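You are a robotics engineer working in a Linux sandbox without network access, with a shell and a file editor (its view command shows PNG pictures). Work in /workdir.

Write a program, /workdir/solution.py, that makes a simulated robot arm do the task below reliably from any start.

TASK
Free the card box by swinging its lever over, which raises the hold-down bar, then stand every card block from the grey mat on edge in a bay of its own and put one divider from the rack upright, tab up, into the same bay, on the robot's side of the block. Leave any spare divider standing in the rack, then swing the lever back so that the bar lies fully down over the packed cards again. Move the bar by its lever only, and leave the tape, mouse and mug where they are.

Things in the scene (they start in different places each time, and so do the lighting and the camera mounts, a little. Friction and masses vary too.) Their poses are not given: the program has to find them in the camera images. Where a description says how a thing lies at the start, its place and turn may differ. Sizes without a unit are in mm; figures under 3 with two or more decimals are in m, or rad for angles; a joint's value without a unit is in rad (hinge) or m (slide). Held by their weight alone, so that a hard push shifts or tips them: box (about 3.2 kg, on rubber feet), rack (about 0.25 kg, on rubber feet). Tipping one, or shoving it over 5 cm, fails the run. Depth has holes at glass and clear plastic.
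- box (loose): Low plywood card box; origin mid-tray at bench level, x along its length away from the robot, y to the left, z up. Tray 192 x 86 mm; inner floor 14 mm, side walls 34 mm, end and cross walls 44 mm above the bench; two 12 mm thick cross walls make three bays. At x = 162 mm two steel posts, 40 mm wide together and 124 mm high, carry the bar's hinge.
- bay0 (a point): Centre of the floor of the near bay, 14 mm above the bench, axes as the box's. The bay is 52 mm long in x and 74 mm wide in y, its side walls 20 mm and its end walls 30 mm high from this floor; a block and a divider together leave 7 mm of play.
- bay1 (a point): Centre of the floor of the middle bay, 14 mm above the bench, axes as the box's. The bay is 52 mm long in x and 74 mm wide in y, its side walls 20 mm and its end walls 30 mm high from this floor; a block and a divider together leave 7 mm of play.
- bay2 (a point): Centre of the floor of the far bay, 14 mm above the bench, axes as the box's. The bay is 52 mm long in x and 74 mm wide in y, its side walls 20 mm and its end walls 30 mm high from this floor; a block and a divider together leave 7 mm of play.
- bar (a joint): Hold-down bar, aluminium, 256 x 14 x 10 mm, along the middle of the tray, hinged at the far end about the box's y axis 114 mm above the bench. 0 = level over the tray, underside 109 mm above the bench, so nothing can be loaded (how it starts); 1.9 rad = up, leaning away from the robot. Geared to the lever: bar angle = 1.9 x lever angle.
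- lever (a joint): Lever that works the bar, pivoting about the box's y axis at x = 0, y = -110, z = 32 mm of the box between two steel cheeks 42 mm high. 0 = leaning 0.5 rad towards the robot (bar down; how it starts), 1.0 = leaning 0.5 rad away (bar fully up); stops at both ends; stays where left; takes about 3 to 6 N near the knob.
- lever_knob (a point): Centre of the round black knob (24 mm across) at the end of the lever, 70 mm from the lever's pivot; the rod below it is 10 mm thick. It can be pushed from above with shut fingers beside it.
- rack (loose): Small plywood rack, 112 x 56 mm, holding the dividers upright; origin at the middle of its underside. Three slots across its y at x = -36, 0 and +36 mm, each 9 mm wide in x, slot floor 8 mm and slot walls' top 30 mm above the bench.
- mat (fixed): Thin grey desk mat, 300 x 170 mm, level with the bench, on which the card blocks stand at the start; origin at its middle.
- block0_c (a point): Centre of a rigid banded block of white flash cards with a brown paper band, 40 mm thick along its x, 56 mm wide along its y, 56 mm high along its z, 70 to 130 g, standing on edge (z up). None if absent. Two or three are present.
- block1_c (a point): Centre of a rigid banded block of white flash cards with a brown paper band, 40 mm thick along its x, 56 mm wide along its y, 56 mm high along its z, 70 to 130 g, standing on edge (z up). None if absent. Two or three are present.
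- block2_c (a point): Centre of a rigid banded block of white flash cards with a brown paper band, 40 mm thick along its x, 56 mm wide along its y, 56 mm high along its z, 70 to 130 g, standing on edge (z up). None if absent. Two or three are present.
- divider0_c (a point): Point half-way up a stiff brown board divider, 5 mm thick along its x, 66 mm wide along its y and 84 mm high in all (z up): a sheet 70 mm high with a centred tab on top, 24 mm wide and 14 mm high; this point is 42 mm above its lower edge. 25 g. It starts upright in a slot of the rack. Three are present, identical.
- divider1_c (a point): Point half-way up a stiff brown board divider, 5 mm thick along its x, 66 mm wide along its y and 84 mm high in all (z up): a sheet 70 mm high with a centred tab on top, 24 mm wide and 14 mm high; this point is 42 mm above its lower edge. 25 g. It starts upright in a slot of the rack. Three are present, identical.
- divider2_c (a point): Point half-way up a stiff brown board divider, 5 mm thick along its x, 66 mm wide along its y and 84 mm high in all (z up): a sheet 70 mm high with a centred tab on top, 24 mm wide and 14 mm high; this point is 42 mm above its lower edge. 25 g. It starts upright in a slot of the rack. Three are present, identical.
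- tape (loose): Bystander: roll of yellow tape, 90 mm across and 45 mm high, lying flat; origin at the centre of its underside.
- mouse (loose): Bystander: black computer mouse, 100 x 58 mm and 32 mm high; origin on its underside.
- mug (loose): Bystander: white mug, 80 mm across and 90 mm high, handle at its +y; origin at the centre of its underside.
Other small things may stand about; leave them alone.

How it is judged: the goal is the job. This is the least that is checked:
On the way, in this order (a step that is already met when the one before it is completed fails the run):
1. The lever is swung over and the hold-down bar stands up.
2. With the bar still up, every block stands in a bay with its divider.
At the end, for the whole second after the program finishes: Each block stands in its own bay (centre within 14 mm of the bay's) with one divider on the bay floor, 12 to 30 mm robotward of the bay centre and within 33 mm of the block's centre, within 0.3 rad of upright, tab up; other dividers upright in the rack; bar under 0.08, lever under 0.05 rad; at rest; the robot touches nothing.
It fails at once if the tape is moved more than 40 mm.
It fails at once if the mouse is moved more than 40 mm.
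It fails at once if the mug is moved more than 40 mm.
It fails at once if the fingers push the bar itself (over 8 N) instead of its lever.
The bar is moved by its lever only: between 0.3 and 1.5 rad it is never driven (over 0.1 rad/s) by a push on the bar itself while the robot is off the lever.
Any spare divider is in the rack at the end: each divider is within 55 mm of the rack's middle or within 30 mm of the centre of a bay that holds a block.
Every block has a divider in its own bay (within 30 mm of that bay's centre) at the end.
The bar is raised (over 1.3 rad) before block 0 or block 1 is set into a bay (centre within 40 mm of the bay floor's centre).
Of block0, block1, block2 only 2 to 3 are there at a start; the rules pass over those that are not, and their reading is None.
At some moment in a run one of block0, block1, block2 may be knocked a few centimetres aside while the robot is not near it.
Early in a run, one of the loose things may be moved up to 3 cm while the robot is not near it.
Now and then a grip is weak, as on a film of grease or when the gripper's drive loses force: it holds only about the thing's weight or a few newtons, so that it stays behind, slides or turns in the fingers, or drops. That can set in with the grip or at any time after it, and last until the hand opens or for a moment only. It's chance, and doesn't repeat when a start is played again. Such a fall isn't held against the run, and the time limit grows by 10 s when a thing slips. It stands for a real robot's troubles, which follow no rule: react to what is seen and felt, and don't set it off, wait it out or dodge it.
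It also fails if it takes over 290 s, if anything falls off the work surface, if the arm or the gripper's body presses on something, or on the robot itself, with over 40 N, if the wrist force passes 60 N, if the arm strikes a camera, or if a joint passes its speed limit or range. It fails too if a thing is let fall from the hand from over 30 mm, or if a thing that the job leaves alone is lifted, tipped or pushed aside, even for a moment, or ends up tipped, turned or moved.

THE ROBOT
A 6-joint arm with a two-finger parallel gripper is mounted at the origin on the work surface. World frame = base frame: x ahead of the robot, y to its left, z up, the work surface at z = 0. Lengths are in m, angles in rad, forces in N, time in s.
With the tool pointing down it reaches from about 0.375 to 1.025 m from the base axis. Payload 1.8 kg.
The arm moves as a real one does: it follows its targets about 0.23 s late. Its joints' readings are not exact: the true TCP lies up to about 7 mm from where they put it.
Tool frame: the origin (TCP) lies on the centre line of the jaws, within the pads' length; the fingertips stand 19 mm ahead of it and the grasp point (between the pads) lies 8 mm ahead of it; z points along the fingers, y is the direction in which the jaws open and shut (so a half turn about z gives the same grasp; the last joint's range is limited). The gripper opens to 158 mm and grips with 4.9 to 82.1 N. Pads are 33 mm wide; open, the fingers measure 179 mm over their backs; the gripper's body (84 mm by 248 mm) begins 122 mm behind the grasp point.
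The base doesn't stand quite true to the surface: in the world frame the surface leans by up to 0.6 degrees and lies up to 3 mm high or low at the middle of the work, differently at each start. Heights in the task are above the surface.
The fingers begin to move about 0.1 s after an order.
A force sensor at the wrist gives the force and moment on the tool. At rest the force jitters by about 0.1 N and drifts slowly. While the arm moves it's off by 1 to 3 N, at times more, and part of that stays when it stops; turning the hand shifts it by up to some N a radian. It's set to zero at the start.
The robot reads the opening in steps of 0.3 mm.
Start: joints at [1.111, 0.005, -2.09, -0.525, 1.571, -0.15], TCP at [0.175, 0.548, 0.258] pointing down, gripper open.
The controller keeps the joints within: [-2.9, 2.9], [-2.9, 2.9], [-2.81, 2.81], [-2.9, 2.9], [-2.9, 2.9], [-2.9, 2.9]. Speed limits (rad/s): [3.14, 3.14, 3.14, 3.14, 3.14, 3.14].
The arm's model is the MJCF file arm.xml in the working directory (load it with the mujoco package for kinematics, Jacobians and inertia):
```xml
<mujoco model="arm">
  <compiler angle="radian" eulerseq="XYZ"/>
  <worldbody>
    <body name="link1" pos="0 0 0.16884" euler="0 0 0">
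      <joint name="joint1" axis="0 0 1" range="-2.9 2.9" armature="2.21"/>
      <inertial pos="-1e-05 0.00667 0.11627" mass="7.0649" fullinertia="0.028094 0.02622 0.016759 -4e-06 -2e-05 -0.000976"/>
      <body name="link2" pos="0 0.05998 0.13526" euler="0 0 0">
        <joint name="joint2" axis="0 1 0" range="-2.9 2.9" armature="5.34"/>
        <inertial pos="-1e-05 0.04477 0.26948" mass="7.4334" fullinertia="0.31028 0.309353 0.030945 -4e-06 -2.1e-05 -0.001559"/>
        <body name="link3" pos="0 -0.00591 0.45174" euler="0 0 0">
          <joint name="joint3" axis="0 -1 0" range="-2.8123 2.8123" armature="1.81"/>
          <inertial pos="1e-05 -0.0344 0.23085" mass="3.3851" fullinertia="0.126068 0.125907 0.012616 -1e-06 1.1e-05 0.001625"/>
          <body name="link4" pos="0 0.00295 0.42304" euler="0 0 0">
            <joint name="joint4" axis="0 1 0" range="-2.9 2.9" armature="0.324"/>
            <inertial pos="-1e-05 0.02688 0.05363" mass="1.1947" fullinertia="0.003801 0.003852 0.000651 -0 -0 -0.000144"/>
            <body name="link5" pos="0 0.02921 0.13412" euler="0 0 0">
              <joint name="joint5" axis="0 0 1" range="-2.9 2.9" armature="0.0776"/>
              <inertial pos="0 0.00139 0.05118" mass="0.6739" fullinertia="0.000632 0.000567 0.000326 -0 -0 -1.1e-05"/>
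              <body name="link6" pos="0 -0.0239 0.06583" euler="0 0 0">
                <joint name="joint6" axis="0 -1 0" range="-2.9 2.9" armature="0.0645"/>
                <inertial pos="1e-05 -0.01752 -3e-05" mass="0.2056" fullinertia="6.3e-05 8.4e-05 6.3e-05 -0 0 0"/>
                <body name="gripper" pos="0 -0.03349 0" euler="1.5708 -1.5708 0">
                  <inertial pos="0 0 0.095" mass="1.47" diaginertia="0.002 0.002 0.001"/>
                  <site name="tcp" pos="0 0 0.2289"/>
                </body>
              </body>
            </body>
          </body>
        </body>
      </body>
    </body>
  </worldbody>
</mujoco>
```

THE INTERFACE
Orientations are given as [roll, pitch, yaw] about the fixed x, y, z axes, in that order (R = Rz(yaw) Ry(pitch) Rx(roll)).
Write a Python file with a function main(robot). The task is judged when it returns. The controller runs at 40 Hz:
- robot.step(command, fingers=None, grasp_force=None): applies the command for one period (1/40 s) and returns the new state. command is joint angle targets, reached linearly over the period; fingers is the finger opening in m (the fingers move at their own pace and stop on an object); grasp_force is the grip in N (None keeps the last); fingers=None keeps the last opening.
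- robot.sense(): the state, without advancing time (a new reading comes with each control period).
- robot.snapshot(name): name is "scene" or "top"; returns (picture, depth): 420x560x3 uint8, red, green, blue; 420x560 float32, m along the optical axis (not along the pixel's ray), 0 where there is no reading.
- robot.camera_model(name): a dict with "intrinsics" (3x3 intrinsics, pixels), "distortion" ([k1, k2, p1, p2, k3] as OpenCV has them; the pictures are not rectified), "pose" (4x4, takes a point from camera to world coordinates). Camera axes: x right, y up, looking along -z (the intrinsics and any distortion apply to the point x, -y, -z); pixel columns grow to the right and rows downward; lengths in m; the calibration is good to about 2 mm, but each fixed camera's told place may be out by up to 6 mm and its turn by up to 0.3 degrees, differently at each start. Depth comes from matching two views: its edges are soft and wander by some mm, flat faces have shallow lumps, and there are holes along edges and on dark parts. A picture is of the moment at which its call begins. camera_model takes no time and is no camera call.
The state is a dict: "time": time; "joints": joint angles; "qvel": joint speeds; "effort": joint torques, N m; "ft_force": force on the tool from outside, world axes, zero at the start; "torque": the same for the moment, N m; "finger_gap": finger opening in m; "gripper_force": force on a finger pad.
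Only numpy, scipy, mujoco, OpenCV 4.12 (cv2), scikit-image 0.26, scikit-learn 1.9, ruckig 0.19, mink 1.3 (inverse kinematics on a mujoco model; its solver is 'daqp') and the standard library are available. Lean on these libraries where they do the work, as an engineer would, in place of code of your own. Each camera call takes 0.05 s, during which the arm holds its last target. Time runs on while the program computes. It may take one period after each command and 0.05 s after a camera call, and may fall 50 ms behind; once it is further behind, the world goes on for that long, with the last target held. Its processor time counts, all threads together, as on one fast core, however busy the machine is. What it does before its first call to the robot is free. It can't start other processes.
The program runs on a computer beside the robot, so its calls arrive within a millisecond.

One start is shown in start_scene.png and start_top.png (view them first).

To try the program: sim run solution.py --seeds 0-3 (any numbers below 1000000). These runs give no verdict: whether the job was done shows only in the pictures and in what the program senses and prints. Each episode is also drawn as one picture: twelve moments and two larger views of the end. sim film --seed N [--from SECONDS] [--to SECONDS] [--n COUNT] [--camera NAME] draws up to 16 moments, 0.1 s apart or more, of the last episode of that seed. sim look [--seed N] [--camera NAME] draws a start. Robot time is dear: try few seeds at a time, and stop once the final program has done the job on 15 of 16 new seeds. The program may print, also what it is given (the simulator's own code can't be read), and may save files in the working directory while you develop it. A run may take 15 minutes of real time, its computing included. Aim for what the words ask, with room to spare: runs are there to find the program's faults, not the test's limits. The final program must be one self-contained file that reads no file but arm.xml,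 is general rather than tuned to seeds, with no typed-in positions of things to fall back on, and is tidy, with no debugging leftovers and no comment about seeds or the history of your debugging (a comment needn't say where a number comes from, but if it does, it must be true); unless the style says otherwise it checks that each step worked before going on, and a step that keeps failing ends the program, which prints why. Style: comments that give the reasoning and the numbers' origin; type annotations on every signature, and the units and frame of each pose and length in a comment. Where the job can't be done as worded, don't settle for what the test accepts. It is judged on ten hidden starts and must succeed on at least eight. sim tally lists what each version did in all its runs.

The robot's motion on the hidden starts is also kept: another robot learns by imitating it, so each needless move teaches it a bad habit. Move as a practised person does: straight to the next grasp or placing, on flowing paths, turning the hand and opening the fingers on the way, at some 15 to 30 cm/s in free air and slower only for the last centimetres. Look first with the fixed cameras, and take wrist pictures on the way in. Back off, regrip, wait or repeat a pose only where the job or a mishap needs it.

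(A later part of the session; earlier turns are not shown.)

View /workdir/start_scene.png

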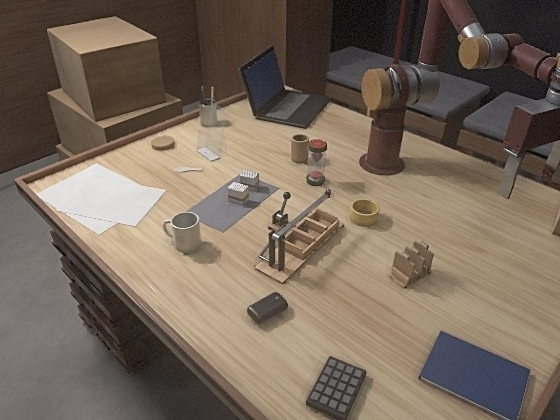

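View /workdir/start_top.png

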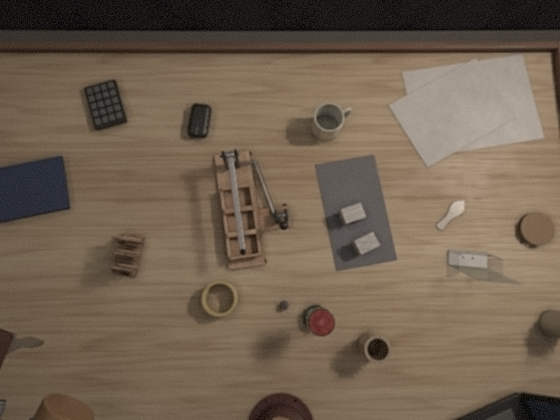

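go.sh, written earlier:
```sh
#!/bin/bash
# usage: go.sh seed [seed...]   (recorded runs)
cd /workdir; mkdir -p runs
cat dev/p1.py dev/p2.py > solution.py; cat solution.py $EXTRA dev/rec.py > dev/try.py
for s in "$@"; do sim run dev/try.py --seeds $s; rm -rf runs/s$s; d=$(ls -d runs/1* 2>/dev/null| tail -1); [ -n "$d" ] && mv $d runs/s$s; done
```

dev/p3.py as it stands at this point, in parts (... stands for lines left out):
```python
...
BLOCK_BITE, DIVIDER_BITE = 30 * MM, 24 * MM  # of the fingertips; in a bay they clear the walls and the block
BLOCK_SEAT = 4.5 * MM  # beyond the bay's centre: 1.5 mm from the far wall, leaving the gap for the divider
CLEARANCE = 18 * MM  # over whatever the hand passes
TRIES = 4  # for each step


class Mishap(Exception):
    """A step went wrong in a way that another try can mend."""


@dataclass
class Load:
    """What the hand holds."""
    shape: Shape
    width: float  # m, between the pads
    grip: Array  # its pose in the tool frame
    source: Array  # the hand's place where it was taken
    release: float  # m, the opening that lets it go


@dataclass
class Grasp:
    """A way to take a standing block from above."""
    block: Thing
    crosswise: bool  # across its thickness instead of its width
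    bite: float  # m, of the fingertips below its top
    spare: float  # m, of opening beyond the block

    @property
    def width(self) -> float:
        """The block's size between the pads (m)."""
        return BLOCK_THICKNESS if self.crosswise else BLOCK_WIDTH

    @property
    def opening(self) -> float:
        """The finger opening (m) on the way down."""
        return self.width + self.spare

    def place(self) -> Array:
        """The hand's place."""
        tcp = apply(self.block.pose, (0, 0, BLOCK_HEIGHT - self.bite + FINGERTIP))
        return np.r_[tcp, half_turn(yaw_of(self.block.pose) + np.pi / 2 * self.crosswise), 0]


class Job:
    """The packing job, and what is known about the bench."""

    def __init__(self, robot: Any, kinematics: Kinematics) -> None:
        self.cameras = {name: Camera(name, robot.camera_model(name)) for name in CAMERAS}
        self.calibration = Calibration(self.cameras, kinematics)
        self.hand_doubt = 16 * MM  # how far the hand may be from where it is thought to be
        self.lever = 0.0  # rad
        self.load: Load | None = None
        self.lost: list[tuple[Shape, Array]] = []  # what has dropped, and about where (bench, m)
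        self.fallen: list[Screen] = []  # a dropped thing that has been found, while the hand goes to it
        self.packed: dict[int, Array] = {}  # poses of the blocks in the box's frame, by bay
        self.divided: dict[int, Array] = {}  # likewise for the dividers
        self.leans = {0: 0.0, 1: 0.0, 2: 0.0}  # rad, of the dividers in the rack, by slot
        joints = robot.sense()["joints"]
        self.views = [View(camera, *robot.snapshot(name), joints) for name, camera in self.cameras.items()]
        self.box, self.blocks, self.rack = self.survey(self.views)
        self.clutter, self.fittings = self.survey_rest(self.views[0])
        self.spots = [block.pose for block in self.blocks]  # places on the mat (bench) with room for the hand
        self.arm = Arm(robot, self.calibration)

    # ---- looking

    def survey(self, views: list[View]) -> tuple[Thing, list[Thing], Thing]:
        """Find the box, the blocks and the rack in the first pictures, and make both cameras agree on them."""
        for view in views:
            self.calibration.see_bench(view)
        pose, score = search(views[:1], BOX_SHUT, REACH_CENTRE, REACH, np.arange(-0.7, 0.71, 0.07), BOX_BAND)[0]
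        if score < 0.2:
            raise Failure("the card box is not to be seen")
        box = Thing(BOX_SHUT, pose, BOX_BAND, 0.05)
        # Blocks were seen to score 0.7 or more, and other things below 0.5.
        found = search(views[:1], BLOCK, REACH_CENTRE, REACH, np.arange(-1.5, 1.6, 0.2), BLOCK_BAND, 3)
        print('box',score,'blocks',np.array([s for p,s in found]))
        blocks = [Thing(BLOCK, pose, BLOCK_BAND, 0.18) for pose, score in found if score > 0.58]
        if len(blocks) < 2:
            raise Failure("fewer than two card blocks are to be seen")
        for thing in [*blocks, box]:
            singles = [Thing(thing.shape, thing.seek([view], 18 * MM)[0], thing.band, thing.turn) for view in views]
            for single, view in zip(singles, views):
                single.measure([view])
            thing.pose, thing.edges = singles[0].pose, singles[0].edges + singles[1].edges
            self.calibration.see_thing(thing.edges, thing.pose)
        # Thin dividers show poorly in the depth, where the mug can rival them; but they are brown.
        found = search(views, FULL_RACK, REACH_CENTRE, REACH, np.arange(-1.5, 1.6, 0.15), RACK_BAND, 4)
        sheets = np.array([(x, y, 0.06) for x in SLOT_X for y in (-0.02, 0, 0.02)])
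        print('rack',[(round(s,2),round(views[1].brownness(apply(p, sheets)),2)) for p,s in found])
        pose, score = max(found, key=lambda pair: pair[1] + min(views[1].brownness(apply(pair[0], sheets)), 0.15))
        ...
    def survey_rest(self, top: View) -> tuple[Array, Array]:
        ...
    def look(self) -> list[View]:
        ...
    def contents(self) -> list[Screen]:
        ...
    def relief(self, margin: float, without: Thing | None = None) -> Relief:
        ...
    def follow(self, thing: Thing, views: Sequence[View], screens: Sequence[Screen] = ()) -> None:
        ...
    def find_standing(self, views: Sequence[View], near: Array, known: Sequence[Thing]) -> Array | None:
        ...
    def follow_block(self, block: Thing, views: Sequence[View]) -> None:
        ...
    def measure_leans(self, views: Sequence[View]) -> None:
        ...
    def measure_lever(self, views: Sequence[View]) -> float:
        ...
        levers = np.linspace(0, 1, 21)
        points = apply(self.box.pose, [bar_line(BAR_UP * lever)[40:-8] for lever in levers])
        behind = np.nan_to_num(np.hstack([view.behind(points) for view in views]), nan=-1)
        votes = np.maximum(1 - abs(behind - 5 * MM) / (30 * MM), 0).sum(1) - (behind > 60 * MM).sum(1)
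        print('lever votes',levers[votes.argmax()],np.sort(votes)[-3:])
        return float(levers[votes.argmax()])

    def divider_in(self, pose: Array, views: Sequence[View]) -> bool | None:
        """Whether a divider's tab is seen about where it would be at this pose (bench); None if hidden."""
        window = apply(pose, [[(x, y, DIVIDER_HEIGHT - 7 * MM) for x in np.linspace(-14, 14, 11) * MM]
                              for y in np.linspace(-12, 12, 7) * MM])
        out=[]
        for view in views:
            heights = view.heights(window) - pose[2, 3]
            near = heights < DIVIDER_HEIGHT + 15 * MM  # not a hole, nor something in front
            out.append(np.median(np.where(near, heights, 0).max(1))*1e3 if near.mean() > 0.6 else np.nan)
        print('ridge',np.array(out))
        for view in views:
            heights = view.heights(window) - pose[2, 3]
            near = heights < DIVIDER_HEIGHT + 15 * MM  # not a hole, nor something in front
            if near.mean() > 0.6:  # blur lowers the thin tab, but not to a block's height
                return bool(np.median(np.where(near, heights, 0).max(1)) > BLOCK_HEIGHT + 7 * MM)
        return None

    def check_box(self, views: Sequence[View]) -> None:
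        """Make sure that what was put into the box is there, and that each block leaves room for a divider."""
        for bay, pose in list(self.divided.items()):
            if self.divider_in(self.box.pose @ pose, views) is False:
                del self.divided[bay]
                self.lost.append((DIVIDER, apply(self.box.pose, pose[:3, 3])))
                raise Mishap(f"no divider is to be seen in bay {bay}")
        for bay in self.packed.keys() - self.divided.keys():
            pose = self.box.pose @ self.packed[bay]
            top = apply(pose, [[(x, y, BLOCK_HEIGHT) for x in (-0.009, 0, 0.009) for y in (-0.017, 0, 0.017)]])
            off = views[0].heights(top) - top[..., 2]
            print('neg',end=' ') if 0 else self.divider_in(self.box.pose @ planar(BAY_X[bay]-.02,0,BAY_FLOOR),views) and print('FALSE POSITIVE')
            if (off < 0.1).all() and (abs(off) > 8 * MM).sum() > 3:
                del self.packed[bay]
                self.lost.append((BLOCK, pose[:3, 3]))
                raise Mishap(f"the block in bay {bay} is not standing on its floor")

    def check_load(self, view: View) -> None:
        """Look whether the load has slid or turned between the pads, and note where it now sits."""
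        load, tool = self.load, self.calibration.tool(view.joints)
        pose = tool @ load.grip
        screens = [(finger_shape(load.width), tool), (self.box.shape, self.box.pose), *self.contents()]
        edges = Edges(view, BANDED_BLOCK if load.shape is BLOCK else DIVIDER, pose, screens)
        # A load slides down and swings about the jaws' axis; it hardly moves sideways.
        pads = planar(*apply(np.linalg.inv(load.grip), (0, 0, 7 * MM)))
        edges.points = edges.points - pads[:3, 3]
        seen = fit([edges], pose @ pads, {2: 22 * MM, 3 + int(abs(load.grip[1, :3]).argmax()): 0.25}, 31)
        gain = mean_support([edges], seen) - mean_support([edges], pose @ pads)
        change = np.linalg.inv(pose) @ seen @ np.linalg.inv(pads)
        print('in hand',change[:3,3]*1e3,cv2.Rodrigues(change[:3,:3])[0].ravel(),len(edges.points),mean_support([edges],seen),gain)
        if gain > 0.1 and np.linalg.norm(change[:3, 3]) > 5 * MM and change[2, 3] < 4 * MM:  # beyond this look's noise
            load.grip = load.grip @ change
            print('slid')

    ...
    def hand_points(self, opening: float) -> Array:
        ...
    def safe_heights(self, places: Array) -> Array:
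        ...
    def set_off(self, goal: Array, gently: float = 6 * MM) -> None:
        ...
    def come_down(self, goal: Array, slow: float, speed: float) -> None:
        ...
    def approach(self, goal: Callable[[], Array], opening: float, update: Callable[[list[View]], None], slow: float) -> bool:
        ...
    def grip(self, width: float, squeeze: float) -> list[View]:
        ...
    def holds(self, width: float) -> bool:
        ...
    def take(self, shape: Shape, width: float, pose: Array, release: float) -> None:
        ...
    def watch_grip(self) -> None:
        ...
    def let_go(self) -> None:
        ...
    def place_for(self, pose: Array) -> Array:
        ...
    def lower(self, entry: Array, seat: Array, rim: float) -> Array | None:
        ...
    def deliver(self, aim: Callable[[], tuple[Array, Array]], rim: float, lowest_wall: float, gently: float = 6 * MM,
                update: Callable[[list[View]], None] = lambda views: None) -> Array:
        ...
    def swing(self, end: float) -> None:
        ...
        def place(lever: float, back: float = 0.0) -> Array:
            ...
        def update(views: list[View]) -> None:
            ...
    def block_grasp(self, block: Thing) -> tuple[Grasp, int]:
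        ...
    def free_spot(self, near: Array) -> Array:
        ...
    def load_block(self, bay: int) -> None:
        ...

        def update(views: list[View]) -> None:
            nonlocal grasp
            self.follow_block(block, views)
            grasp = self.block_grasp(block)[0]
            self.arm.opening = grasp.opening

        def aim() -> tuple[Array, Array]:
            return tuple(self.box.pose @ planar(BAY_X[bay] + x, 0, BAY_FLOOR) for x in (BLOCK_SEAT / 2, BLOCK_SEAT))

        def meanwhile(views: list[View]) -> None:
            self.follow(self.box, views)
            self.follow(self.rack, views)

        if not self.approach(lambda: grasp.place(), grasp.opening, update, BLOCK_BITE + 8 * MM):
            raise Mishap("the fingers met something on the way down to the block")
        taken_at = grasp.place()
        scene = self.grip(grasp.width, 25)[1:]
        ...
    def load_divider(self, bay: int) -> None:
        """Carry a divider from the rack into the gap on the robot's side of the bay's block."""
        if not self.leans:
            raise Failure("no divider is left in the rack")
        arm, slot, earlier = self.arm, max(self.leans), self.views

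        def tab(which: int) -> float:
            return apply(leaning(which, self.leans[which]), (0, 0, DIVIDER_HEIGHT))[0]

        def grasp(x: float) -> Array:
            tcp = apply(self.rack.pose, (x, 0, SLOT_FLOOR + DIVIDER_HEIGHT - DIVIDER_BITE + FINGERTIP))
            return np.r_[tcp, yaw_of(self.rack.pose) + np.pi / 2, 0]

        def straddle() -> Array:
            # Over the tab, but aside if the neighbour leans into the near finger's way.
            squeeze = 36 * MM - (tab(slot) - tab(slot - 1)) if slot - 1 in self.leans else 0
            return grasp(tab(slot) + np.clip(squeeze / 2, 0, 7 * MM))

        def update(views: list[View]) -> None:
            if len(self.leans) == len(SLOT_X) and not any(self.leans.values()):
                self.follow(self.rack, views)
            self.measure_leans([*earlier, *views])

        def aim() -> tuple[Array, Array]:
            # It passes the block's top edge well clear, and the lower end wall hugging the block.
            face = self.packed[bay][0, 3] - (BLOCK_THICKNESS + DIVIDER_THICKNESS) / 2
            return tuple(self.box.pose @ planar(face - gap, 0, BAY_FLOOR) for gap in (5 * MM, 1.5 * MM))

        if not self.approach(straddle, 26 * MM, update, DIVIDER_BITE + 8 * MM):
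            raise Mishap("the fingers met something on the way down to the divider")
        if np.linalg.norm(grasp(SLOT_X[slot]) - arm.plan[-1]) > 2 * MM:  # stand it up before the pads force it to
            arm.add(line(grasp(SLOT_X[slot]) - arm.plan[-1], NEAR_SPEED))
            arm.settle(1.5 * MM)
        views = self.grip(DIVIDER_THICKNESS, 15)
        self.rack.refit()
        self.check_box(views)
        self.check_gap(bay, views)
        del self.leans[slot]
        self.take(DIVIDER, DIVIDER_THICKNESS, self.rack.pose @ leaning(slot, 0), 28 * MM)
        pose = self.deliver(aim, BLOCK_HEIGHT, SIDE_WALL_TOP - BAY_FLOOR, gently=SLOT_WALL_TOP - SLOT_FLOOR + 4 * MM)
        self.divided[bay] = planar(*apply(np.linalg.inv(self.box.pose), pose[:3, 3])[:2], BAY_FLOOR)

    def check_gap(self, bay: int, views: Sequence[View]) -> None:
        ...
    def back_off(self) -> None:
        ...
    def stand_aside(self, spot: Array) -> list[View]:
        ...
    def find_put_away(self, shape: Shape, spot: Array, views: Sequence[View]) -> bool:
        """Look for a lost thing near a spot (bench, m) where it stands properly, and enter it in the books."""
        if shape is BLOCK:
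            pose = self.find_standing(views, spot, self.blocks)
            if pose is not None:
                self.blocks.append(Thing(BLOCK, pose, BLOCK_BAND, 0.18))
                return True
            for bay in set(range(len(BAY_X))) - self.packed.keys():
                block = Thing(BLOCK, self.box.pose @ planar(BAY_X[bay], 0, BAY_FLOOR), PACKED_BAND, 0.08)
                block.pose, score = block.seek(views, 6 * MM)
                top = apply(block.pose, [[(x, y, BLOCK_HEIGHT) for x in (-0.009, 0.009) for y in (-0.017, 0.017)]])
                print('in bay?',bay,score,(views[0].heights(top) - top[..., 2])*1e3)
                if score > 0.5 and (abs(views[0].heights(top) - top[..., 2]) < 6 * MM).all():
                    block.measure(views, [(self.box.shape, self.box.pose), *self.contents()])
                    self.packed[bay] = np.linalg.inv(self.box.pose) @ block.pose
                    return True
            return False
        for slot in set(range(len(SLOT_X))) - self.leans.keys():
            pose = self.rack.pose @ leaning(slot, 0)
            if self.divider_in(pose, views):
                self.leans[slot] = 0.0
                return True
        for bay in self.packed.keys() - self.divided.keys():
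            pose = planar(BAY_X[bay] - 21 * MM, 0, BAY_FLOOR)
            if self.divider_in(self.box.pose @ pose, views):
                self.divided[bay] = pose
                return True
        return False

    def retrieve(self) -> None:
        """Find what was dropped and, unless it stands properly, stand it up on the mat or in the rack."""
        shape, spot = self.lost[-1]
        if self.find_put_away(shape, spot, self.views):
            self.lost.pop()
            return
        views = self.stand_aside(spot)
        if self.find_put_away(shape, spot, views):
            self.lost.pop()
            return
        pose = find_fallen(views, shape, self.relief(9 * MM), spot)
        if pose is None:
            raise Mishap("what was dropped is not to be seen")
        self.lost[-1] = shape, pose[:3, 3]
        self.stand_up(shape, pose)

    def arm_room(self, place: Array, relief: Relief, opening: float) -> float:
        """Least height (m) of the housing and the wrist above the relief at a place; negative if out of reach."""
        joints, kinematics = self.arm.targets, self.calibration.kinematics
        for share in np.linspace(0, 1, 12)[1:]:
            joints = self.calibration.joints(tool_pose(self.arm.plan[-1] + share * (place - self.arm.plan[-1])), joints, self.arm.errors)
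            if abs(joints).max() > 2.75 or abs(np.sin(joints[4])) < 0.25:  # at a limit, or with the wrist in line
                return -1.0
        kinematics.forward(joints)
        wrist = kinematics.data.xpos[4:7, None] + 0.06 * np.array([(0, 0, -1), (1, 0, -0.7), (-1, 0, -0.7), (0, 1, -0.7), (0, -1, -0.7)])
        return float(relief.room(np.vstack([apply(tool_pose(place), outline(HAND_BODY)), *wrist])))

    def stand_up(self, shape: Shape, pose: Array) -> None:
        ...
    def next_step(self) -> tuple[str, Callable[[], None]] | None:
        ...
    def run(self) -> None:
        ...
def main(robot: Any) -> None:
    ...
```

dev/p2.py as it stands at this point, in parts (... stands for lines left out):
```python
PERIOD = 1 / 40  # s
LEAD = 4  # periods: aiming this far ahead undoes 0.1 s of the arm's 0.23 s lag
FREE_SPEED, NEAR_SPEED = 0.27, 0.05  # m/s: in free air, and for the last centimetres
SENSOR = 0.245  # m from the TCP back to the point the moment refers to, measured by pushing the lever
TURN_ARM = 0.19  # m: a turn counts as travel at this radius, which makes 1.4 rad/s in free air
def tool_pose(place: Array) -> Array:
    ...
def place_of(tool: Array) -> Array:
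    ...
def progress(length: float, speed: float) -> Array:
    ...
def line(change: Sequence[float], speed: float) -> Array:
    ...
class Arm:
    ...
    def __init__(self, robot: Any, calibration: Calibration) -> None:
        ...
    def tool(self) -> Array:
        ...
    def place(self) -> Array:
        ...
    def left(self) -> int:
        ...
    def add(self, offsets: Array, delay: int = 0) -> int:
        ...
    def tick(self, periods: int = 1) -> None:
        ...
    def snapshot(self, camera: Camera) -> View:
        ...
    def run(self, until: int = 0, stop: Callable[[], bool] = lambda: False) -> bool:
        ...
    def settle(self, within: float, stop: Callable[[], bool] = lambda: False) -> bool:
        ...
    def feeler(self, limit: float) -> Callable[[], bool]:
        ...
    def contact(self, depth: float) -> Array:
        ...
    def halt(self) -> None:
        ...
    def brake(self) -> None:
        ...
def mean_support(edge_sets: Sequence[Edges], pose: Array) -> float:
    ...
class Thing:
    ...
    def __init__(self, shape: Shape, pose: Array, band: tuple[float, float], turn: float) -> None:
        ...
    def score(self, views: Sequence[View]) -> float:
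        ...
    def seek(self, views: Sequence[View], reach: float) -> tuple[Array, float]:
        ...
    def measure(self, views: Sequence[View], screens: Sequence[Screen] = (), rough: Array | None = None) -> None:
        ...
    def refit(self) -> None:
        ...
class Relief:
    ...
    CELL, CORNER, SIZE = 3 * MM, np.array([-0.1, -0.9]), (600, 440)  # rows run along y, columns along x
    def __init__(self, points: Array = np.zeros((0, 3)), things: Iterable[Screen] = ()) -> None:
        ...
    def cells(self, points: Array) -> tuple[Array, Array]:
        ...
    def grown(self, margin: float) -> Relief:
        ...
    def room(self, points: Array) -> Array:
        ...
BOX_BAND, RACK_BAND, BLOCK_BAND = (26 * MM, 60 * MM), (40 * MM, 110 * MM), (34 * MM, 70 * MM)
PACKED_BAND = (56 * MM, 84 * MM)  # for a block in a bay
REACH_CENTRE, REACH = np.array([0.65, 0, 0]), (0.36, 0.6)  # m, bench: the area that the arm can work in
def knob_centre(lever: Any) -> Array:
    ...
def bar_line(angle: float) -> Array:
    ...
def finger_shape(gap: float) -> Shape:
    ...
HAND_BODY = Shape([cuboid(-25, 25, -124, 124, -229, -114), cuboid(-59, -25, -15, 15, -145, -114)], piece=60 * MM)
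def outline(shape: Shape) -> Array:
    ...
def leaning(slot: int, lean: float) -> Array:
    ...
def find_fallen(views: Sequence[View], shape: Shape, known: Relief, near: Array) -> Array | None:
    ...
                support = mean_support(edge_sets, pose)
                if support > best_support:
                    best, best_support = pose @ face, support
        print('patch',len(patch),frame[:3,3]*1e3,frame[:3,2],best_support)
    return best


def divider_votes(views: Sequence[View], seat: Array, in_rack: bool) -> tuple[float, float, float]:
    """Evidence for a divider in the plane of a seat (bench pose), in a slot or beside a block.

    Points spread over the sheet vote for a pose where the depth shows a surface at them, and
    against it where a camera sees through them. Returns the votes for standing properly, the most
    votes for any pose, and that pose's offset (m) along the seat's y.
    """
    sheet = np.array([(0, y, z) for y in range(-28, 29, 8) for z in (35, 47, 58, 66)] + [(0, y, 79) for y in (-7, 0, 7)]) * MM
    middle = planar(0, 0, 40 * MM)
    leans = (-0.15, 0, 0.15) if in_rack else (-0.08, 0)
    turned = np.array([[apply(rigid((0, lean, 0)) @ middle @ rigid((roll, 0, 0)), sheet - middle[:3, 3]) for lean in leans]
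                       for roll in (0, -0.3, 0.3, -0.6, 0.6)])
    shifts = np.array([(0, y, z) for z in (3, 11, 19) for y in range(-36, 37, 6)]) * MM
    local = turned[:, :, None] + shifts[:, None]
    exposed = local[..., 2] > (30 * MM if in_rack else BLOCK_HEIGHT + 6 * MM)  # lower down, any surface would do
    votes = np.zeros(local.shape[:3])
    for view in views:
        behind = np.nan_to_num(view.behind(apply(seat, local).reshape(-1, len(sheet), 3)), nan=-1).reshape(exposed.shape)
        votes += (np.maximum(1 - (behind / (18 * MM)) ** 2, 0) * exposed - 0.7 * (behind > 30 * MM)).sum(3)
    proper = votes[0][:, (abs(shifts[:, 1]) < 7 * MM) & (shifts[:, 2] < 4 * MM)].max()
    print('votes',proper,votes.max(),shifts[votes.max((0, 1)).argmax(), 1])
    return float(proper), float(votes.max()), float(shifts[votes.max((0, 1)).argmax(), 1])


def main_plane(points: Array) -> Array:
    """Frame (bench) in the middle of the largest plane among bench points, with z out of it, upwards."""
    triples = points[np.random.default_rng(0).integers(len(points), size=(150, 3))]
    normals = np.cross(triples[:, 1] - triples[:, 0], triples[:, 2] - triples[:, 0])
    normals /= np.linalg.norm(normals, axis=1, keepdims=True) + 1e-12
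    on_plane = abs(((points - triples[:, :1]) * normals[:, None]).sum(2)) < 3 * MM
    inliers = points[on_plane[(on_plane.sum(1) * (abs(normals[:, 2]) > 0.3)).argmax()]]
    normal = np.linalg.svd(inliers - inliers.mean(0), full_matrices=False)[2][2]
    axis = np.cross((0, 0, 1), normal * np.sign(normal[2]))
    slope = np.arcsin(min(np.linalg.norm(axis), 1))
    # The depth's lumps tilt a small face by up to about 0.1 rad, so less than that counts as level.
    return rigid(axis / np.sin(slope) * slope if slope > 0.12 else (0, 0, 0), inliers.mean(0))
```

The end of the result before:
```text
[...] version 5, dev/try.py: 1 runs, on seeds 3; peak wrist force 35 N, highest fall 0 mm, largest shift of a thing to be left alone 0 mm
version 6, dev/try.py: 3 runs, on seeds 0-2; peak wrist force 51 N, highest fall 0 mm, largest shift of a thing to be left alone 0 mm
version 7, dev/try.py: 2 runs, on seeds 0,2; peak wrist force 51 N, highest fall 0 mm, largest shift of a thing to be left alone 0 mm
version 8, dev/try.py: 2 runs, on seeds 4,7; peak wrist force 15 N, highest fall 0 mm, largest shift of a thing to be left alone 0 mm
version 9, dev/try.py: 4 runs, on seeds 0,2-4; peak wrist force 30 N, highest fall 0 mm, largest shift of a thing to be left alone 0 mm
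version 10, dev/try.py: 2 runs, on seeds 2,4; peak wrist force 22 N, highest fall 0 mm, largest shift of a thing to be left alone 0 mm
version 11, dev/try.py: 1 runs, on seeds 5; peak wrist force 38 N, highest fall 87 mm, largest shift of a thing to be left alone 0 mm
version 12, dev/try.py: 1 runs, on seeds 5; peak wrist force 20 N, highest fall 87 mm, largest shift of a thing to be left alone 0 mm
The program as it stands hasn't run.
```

```bash
cd /workdir; python - <<'E'
import re
p=open('dev/p3.py').read()
def rep(a,b):
    global p
    assert p.count(a)==1,(p.count(a),a)
    p=p.replace(a,b)
i=p.index("    def divider_in("); j=p.index("    def check_box(")
p=p[:i]+p[j:]
rep("""            if self.divider_in(self.box.pose @ pose, views) is False:
                del self.divided[bay]
                self.lost.append((DIVIDER, apply(self.box.pose, pose[:3, 3])))
                raise Mishap(f"no divider is to be seen in bay {bay}")
""","""            seen = sight_divider(views, self.box.pose @ pose, in_rack=False)
            if seen.absent or seen.askew:
                del self.divided[bay]
                self.lost.append((DIVIDER, apply(self.box.pose, pose[:3, 3])))
                raise Mishap(f"no divider is to be seen standing in bay {bay}")
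""")
rep("""            print('neg',end=' ') if 0 else self.divider_in(self.box.pose @ planar(BAY_X[bay]-.02,0,BAY_FLOOR),views) and print('FALSE POSITIVE')
""","")
rep("""        for slot in set(range(len(SLOT_X))) - self.leans.keys():
            pose = self.rack.pose @ leaning(slot, 0)
            if self.divider_in(pose, views):
                self.leans[slot] = 0.0
                return True
        for bay in self.packed.keys() - self.divided.keys():
            pose = planar(BAY_X[bay] - 21 * MM, 0, BAY_FLOOR)
            if self.divider_in(self.box.pose @ pose, views):
                self.divided[bay] = pose
                return True
        return False
""","""        for slot in set(range(len(SLOT_X))) - self.leans.keys():
            seen = sight_divider(views, self.rack.pose @ leaning(slot, 0), in_rack=True)
            if seen.standing:
                self.leans[slot] = 0.0
                return True
        for bay in self.packed.keys() - self.divided.keys():
            pose = planar(BAY_X[bay] - 21 * MM, 0, BAY_FLOOR)
            if sight_divider(views, self.box.pose @ pose, in_rack=False).standing:
                self.divided[bay] = pose
                return True
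        return False

    def find_askew(self, views: Sequence[View]) -> Array | None:
        \"\"\"Rough pose (bench) of a divider that is stuck askew in a free slot, or in a gap beside a block.\"\"\"
        seats = [(self.rack.pose @ leaning(slot, 0), True) for slot in set(range(len(SLOT_X))) - self.leans.keys()]
        seats += [(self.box.pose @ planar(BAY_X[bay] - 21 * MM, 0, BAY_FLOOR), False)
                  for bay in self.packed.keys() - self.divided.keys()]
        seen = max((sight_divider(views, *seat) for seat in seats), key=lambda sighting: sighting.best)
        return seen.pose if seen.best > seen.PLAIN else None
""")
rep("""        pose = find_fallen(views, shape, self.relief(9 * MM), spot)
""","""        if shape is DIVIDER and (pose := self.find_askew(views)) is not None:
            self.pull_out(pose)
            return
        pose = find_fallen(views, shape, self.relief(9 * MM), spot)
""")
rep("""        def aim() -> tuple[Array, Array]:
            # It passes the block's top edge well clear, and the lower end wall hugging the block.
            face = self.packed[bay][0, 3] - (BLOCK_THICKNESS + DIVIDER_THICKNESS) / 2
            return tuple(self.box.pose @ planar(face - gap, 0, BAY_FLOOR) for gap in (5 * MM, 1.5 * MM))

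""","")
rep("""        pose = self.deliver(aim, BLOCK_HEIGHT, SIDE_WALL_TOP - BAY_FLOOR, gently=SLOT_WALL_TOP - SLOT_FLOOR + 4 * MM)
        self.divided""","""        self.seat_divider(bay, SLOT_WALL_TOP - SLOT_FLOOR + 4 * MM)

    def seat_divider(self, bay: int, gently: float) -> None:
        \"\"\"Draw the held divider out gently for this far (m), and stand it beside the bay's block.\"\"\"
        def aim() -> tuple[Array, Array]:
            # It passes the block's top edge well clear, and the lower end wall hugging the block.
            face = self.packed[bay][0, 3] - (BLOCK_THICKNESS + DIVIDER_THICKNESS) / 2
            return tuple(self.box.pose @ planar(face - gap, 0, BAY_FLOOR) for gap in (5 * MM, 1.5 * MM))

        pose = self.deliver(aim, BLOCK_HEIGHT, SIDE_WALL_TOP - BAY_FLOOR, gently)
        self.divided""")
rep("""    def arm_room(""","""    def pull_out(self, pose: Array) -> None:
        \"\"\"Take a divider that is stuck askew at about this pose (bench) by its faces, and seat it.\"\"\"
        yaw = half_turn(np.arctan2(pose[1, 0], pose[0, 0]))
        top = apply(pose, (0, 0, DIVIDER_HEIGHT - DIVIDER_BITE))
        place = np.r_[top + (0, 0, FINGERTIP), yaw + np.pi / 2, 0]
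        place[2] -= min(self.relief(0).room(apply(tool_pose(place), outline(finger_shape(26 * MM)))) - 4 * MM, 0)
        self.fallen = [(DIVIDER, pose)]
        arrived = self.approach(lambda: place, 26 * MM, lambda views: None, 45 * MM)
        self.fallen = []
        if not arrived:
            raise Mishap("the fingers met something on the way down to the divider")
        self.grip(DIVIDER_THICKNESS, 15)
        self.lost.pop()
        self.take(DIVIDER, DIVIDER_THICKNESS, pose, 28 * MM)
        self.load.doubtful = True
        self.seat_divider(max(self.packed.keys() - self.divided.keys()), 40 * MM)

    def arm_room(""")
rep("""    release: float  # m, the opening that lets it go
""","""    release: float  # m, the opening that lets it go
    doubtful: bool = False  # whether the grip's pose is no more than a guess
""")
rep("""        # A load slides down and swings""","""        if load.doubtful:
            seen = find_in_hand(view, load.shape, pose, tool, screens)
            load.grip, load.doubtful = np.linalg.inv(tool) @ seen, False
            self.arm.tick()
            return
        # A load slides down and swings""")
p=p.replace("""        edges = Edges(view, BANDED_BLOCK if load.shape is BLOCK else DIVIDER, pose, screens)
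        if load.doubtful""","        if load.doubtful").replace("        # A load slides down and swings","        edges = Edges(view, BANDED_BLOCK if load.shape is BLOCK else DIVIDER, pose, screens)\n        # A load slides down and swings")
open('dev/p3.py','w').write(p)

p=open('dev/p2.py').read()
i=p.index("def divider_votes("); j=p.index("def main_plane(")
p=p[:i]+'''@dataclass
class Sighting:
    """What the depth says about a divider at a seat, in votes: one for each point seen on the sheet."""
    proper: float  # for its standing properly
    best: float  # for the likeliest pose
    pose: Array  # that pose (bench)
    aside: float  # m, its offset along the seat's y

    PLAIN = 5  # votes; a hidden seat was seen to give about 0, an empty one -6 or less, a divider 6 or more

    @property
    def absent(self) -> bool:
        """The cameras see right through where it would be."""
        return self.best < -self.PLAIN

    @property
    def askew(self) -> bool:
        """It is there, but well to one side."""
        return self.best > self.PLAIN + 2 and self.proper < 0.35 * self.best and abs(self.aside) > 14 * MM

    @property
    def standing(self) -> bool:
        """It is there as it should be."""
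        return self.proper > max(self.PLAIN, 0.5 * self.best)


def sight_divider(views: Sequence[View], seat: Array, in_rack: bool) -> Sighting:
    """Look for a divider in the plane of a seat (bench pose), in a slot or beside a block.

    Points spread over the sheet vote for a pose where the depth shows a surface at them, and
    against it where a camera sees through them.
    """
    sheet = np.array([(0, y, z) for y in range(-28, 29, 8) for z in (35, 47, 58, 66)] + [(0, y, 79) for y in (-7, 0, 7)]) * MM
    middle = planar(0, 0, 40 * MM)
    leans = (-0.15, 0, 0.15) if in_rack else (-0.08, 0)
    turns = np.array([[rigid((0, lean, 0)) @ middle @ rigid((roll, 0, 0)) @ np.linalg.inv(middle) for lean in leans]
                      for roll in (0, -0.3, 0.3, -0.6, 0.6)])
    shifts = np.array([(0, y, z) for z in (3, 11, 19) for y in range(-36, 37, 6)]) * MM
    local = np.array([[apply(turn, sheet) for turn in row] for row in turns])[:, :, None] + shifts[:, None]
    exposed = local[..., 2] > (30 * MM if in_rack else BLOCK_HEIGHT + 6 * MM)  # lower down, any surface would do
    votes = np.zeros(local.shape[:3])
    for view in views:
        behind = np.nan_to_num(view.behind(apply(seat, local).reshape(-1, len(sheet), 3)), nan=-1).reshape(exposed.shape)
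        votes += (np.maximum(1 - (behind / (18 * MM)) ** 2, 0) * exposed - 0.7 * (behind > 30 * MM)).sum(3)
    proper = votes[0][:, (abs(shifts[:, 1]) < 7 * MM) & (shifts[:, 2] < 4 * MM)].max()
    roll, lean, shift = np.unravel_index(votes.argmax(), votes.shape)
    print('votes',proper,votes.max(),roll,lean,shifts[shift]*1e3)
    return Sighting(proper, votes.max(), seat @ rigid(shift=shifts[shift]) @ turns[roll, 0 if not in_rack and lean == 0 else lean], shifts[shift, 1])


def find_in_hand(view: View, shape: Shape, pose: Array, tool: Array, screens: Sequence[Screen]) -> Array:
    """Pose (bench) of a load that may be turned or shifted a long way between the pads of a tool (bench pose)."""
    middle = planar(0, 0, shape.parts[:, 1, 2].max() / 2)
    centred = shape.moved(np.linalg.inv(middle))
    axis = int(abs(pose[:3, :3].T @ tool[:3, 1]).argmax())  # of the load, along the jaws
    best, best_support = pose, 0.0
    for turn in np.linspace(-0.9, 0.9, 10):
        start = nudged(pose @ middle, [3 + axis], [turn])
        edges = Edges(view, centred, start, screens)
        seen = fit([edges], start, {1 - axis: 18 * MM, 2: 18 * MM, 3 + axis: 0.12}, 13)
        if (support := mean_support([edges], seen)) > best_support:
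            best, best_support = seen @ np.linalg.inv(middle), support
        print('wide',turn,support)
    return best


'''+p[j:]
p=p.replace("turns[roll, 0 if not in_rack and lean == 0 else lean]","turns[roll, lean]")
open('dev/p2.py','w').write(p)
E
dev/go.sh 20 21 22 2>&1 | cut -c1-170
```

```text
seed 20: ran (70.37 s, 1.49 s of it while the program computed)
  peaks (forces smoothed over 0.04 s; joint_speed as a share of its limit): {'wrist_N': 23.93, 'joint_speed': 0.34}
  printed:
      0.00 box 0.381 blocks [0.84 0.81 0.43]
      0.00 rack [(0.77, 0.3), (0.41, 0.24), (0.41, 0.3), (0.37, 0.03)]
      2.67 hand top [-6.38 -3.86 -3.32]
      2.79 shifted 11 [ -1.72 -23.67] 0.002 0.55 0.366
      6.79 lever short -0.232 [-8.13  2.09  7.2 ]
      7.02 lever votes 1.0 [-34.   -14.07  37.55]
     10.27 grip [ 0.51 -0.52 46.03]
     11.45 in hand [-0.82 -0.   -2.13] [ 0.    0.02 -0.  ] 25 0.568 0.029
     12.37 lowered [ 0.4  -2.01 30.32] [18.12 12.52]
     13.12 in hand [ 0.19 -0.   -1.7 ] [ 0. -0. -0.] 23 0.566 0.012
     14.43 lowered [-0.53 -0.16  0.88] None
     16.02 standing [(array([-0.01, -0.01]), 0.5), (array([0.03, 0.02]), 0.3), (array([-0.01,  0.03]), 0.28)]
     16.02 While putting a block into bay 1: a block is no longer standing where it was.
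     17.02 standing [(array([ 0., -0.]), 0.75), (array([-0.09, -0.08]), 0.29), (array([ 0.  , -0.04]), 0.27)]
     18.60 grip [ 0.43 -1.05 45.64]
     19.82 in hand [-0.29  0.    0.45] [0.   0.01 0.  ] 25 0.626 0.008
     21.44 lowered [-0.63  0.19  0.77] None
     24.17 lean 0 0.0 0.717 0.717
     24.19 lean 1 -0.1 0.523 0.47
     24.22 lean 2 0.0 0.548 0.517
     25.52 block in bay [-1.2   0.04] 0.027
     25.52 grip [ 0.25 -0.78 79.76]
     28.22 in hand [-0.    1.75  0.72] [ 0.02 -0.   -0.  ] 18 0.659 0.021
     30.02 lowered [-0.68  0.18  0.77] None
     32.62 lean 0 0.0 0.704 0.704
     32.64 lean 1 -0.1 0.515 0.467
     34.37 votes 11.745 17.646 1 1 [ 0.  0. 11.]
     34.37 block in bay [-0.19  0.26] -0.019
     34.37 While putting a divider into bay 0: the block in bay 0 leaves no room for a divider.
     39.09 shifted 1 [-0.74 20.08] 0.084 0.439 0.32
     39.09 grip [ -1.76 -20.22  46.03]
     39.23 shifted 13 [ 4.23 -1.37] -0.088 0.473 0.399
     39.48 in hand [-2.22 -0.   -0.29] [-0.    0.06  0.  ] 4 0.426 0.011
     40.45 lowered [ 0.35 -1.17 30.06] [33.59 -6.71]
     41.25 in hand [-2.    0.   -1.19] [0.   0.05 0.  ] 13 0.495 0.035
     42.55 lowered [-0.31  0.55  0.68] None
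     45.15 lean 0 0.0 0.688 0.676
     45.17 lean 1 0.0 0.635 0.619
     46.48 votes 14.896 20.158 4 1 [ 0.  6. 11.]
     46.48 block in bay [ 2.08 -0.54] -0.013
     46.48 While putting a divider into bay 0: the block in bay 0 leaves no room for a divider.
     51.20 shifted 1 [-0.53 26.18] 0.005 0.46 0.327
     51.20 grip [ -1.51 -26.39  46.05]
     51.58 in hand [-1.42  0.    0.87] [-0.    0.04 -0.  ] 3 0.355 0.001
     52.33 lowered [-0.41 -1.68 27.67] [190.86 116.03]
     53.01 in hand [-0.38 -0.   -3.56] [-0.    0.01 -0.  ] 14 0.501 0.066
     54.23 lowered [ 0.84 -0.59  2.78] [14.11 -2.35]
     56.83 lean 0 0.0 0.695 0.693
     56.86 lean 1 -0.08 0.627 0.583
     58.58 votes 13.351 16.816 2 1 [0. 6. 3.]
     58.58 block in bay [ 0.73 -0.54] -0.046
     58.58 grip [-0.37  0.43 79.04]
     61.32 in hand [-0.    1.33 -0.8 ] [ 0.02 -0.   -0.  ] 18 0.664 0.009
     63.07 lowered [-0.63  0.19  0.81] None
     64.44 votes 13.097 18.569 1 1 [ 0.  0. 11.]
     64.44 votes 13.836 18.789 2 1 [ 0.  6. 11.]
     67.47 lever short -0.825 [ 9.64 -0.8  -1.74]
     67.69 lever votes 0.0 [-36.84  14.99  53.86]
     68.87 Done: the box is packed and shut. [ 0.75  3.49 -3.2   1.28 -1.33  3.29 10.01  4.85 -1.98 -2.03 -0.6  -0.34 -0.45  0.44]
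seed 20 drawn, picture: /workdir/pics/film_32_20.png
1 run
seed 21: ran (26.34 s, 0.87 s of it while the program computed)
  peaks (forces smoothed over 0.04 s; joint_speed as a share of its limit): {'wrist_N': 15.37, 'joint_speed': 0.33}
  printed:
      0.00 box 0.367 blocks [0.84 0.83 0.44]
      0.00 rack [(0.49, 0.22), (0.43, 0.05), (0.39, 0.11), (0.33, 0.16)]
      2.15 hand scene [-1.12  0.9  -2.35]
      2.25 hand top [2.16 2.48 2.27]
      3.25 hand scene [-0.83  1.47 -0.19]
      6.42 lever short -1.165 [-8.02  2.12  8.15]
      6.65 lever votes 1.0 [-41.   -26.56  48.06]
      8.35 standing [(array([ 0.09, -0.02]), 0.57), (array([-0.01, -0.02]), 0.45), (array([0.  , 0.02]), 0.33)]
      8.35 While putting a block into bay 0: a block is no longer standing where it was.
      9.38 standing [(array([0., 0.]), 0.72), (array([ 0.09, -0.03]), 0.57), (array([0.02, 0.04]), 0.32)]
      9.38 in bay? 0 0.006 [[-49.84 -58.18 -56.86 -54.85]]
      9.38 in bay? 1 0.0 [[-56.16 -56.05 -56.43 -54.27]]
      9.38 in bay? 2 0.0 [[-57.93 -55.89 -37.67 -48.19]]
     11.85 standing [(array([0., 0.]), 0.76), (array([ 0.09, -0.02]), 0.51), (array([-0.09, -0.09]), 0.29)]
     13.53 standing [(array([ 0.09, -0.03]), 0.65), (array([-0.02, -0.01]), 0.39), (array([0.09, 0.01]), 0.31)]
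     13.53 While putting a block into bay 0: a block is no longer standing where it was.
     14.55 standing [(array([-0.,  0.]), 0.63), (array([ 0.09, -0.02]), 0.59), (array([0.02, 0.04]), 0.38)]
     14.55 in bay? 0 0.0 [[-52.8  -54.82 -53.71 -55.03]]
     14.55 in bay? 1 0.004 [[-54.74 -56.52 -53.67 -54.4 ]]
     14.55 in bay? 2 0.0 [[-55.95 -56.52 -52.5  -52.61]]
     17.07 standing [(array([0., 0.]), 0.78), (array([ 0.09, -0.02]), 0.57), (array([-0.09, -0.09]), 0.3)]
     18.75 standing [(array([ 0.09, -0.02]), 0.59), (array([0., 0.]), 0.44), (array([-0.02, -0.03]), 0.3)]
     18.75 While putting a block into bay 0: a block is no longer standing where it was.
     19.77 standing [(array([ 0.09, -0.02]), 0.57), (array([-0.01, -0.  ]), 0.56), (array([0.01, 0.03]), 0.45)]
     19.77 in bay? 0 0.006 [[-53.12 -57.7  -55.95 -54.39]]
     19.77 in bay? 1 0.0 [[-54.03 -55.23 -55.67 -52.93]]
     19.77 in bay? 2 0.011 [[-56.86 -56.41 -56.05 -57.9 ]]
     22.25 standing [(array([0., 0.]), 0.76), (array([ 0.09, -0.02]), 0.51), (array([-0.09, -0.09]), 0.3)]
     23.93 standing [(array([ 0.09, -0.03]), 0.57), (array([0., 0.]), 0.44), (array([-0.02, -0.03]), 0.3)]
     23.93 While putting a block into bay 0: a block is no longer standing where it was.
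     24.95 Stopped: putting a block into bay 0 failed 4 times.
seed 21 drawn, picture: /workdir/pics/film_33_21.png
1 run
seed 22: ran (44.96 s, 0.93 s of it while the program computed)
  peaks (forces smoothed over 0.04 s; joint_speed as a share of its limit): {'wrist_N': 22.93, 'joint_speed': 0.37}
  printed:
      0.00 box 0.361 blocks [0.86 0.81 0.4 ]
      0.00 rack [(0.63, 0.21), (0.44, 0.19), (0.41, 0.06), (0.39, 0.21)]
      2.16 hand scene [-3.08  2.33 -4.94]
      2.26 hand top [-7.91 -0.9  -1.74]
      3.18 hand scene [ 2.39 -2.39 -1.02]
      5.85 lever short 45.289 [-17.95   2.89  19.07]
      6.08 lever votes 0.15 [-46.   -45.   -37.45]
      6.08 While opening the box: the lever has not reached its stop.
      7.22 shifted 11 [ 17.69 -10.3 ] -0.001 0.486 0.251
     10.05 lever short -1.923 [-7.98  1.38  8.59]
     10.28 lever votes 1.0 [-42.    -5.26  43.21]
     13.68 grip [-0.19  0.34 46.16]
     15.07 in hand [0.84 0.   0.48] [ 0.   -0.02  0.  ] 25 0.566 0.004
     16.52 lowered [-0.61  0.22  0.81] None
     18.42 standing [(array([-0.,  0.]), 0.46), (array([-0.02, -0.04]), 0.36), (array([0.01, 0.04]), 0.29)]
     18.42 While putting a block into bay 1: a block is no longer standing where it was.
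     19.47 standing [(array([0., 0.]), 0.81), (array([-0.02, -0.03]), 0.34), (array([-0.08, -0.08]), 0.33)]
     21.04 grip [ 0.06  0.08 45.87]
     22.42 in hand [1.67 0.   0.37] [-0.   -0.04 -0.  ] 25 0.557 0.022
     24.04 lowered [-0.29  0.29  0.98] None
     25.94 lean 0 0.0 0.544 0.532
     25.97 lean 1 0.0 0.497 0.485
     25.99 lean 2 0.0 0.51 0.495
     27.29 block in bay [1.19 0.36] 0.021
     27.29 grip [-0.27 -0.6  80.06]
     29.12 in hand [0.   1.7  2.47] [ 0.02  0.   -0.  ] 18 0.359 -0.01
     30.95 lowered [-0.67  0.16  0.79] None
     32.77 lean 0 0.0 0.508 0.507
     32.80 lean 1 0.0 0.483 0.473
     34.12 votes 13.723 17.29 3 1 [ 0.  0. 11.]
     34.12 block in bay [ 1.66 -0.33] -0.027
     34.12 grip [-0.28 -0.76 79.82]
     35.95 in hand [ 0.   -2.26  0.79] [-0.03 -0.    0.  ] 18 0.415 0.015
     37.73 lowered [-0.64  0.16  0.82] None
     39.08 votes 11.022 17.523 1 1 [ 0.  0. 11.]
     39.08 votes 1.258 4.472 4 1 [0. 0. 3.]
     42.05 lever short -0.818 [ 9.19 -0.26 -1.61]
     42.27 lever votes 0.0 [-32.34  14.04  64.22]
     43.45 Done: the box is packed and shut. [ 1.47  2.7  -4.33  0.15 -2.28  2.11  1.97 -3.04 -2.2  -1.63 -0.86  0.47 -0.38  0.17]
seed 22 drawn, picture: /workdir/pics/film_34_22.png
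1 run
```

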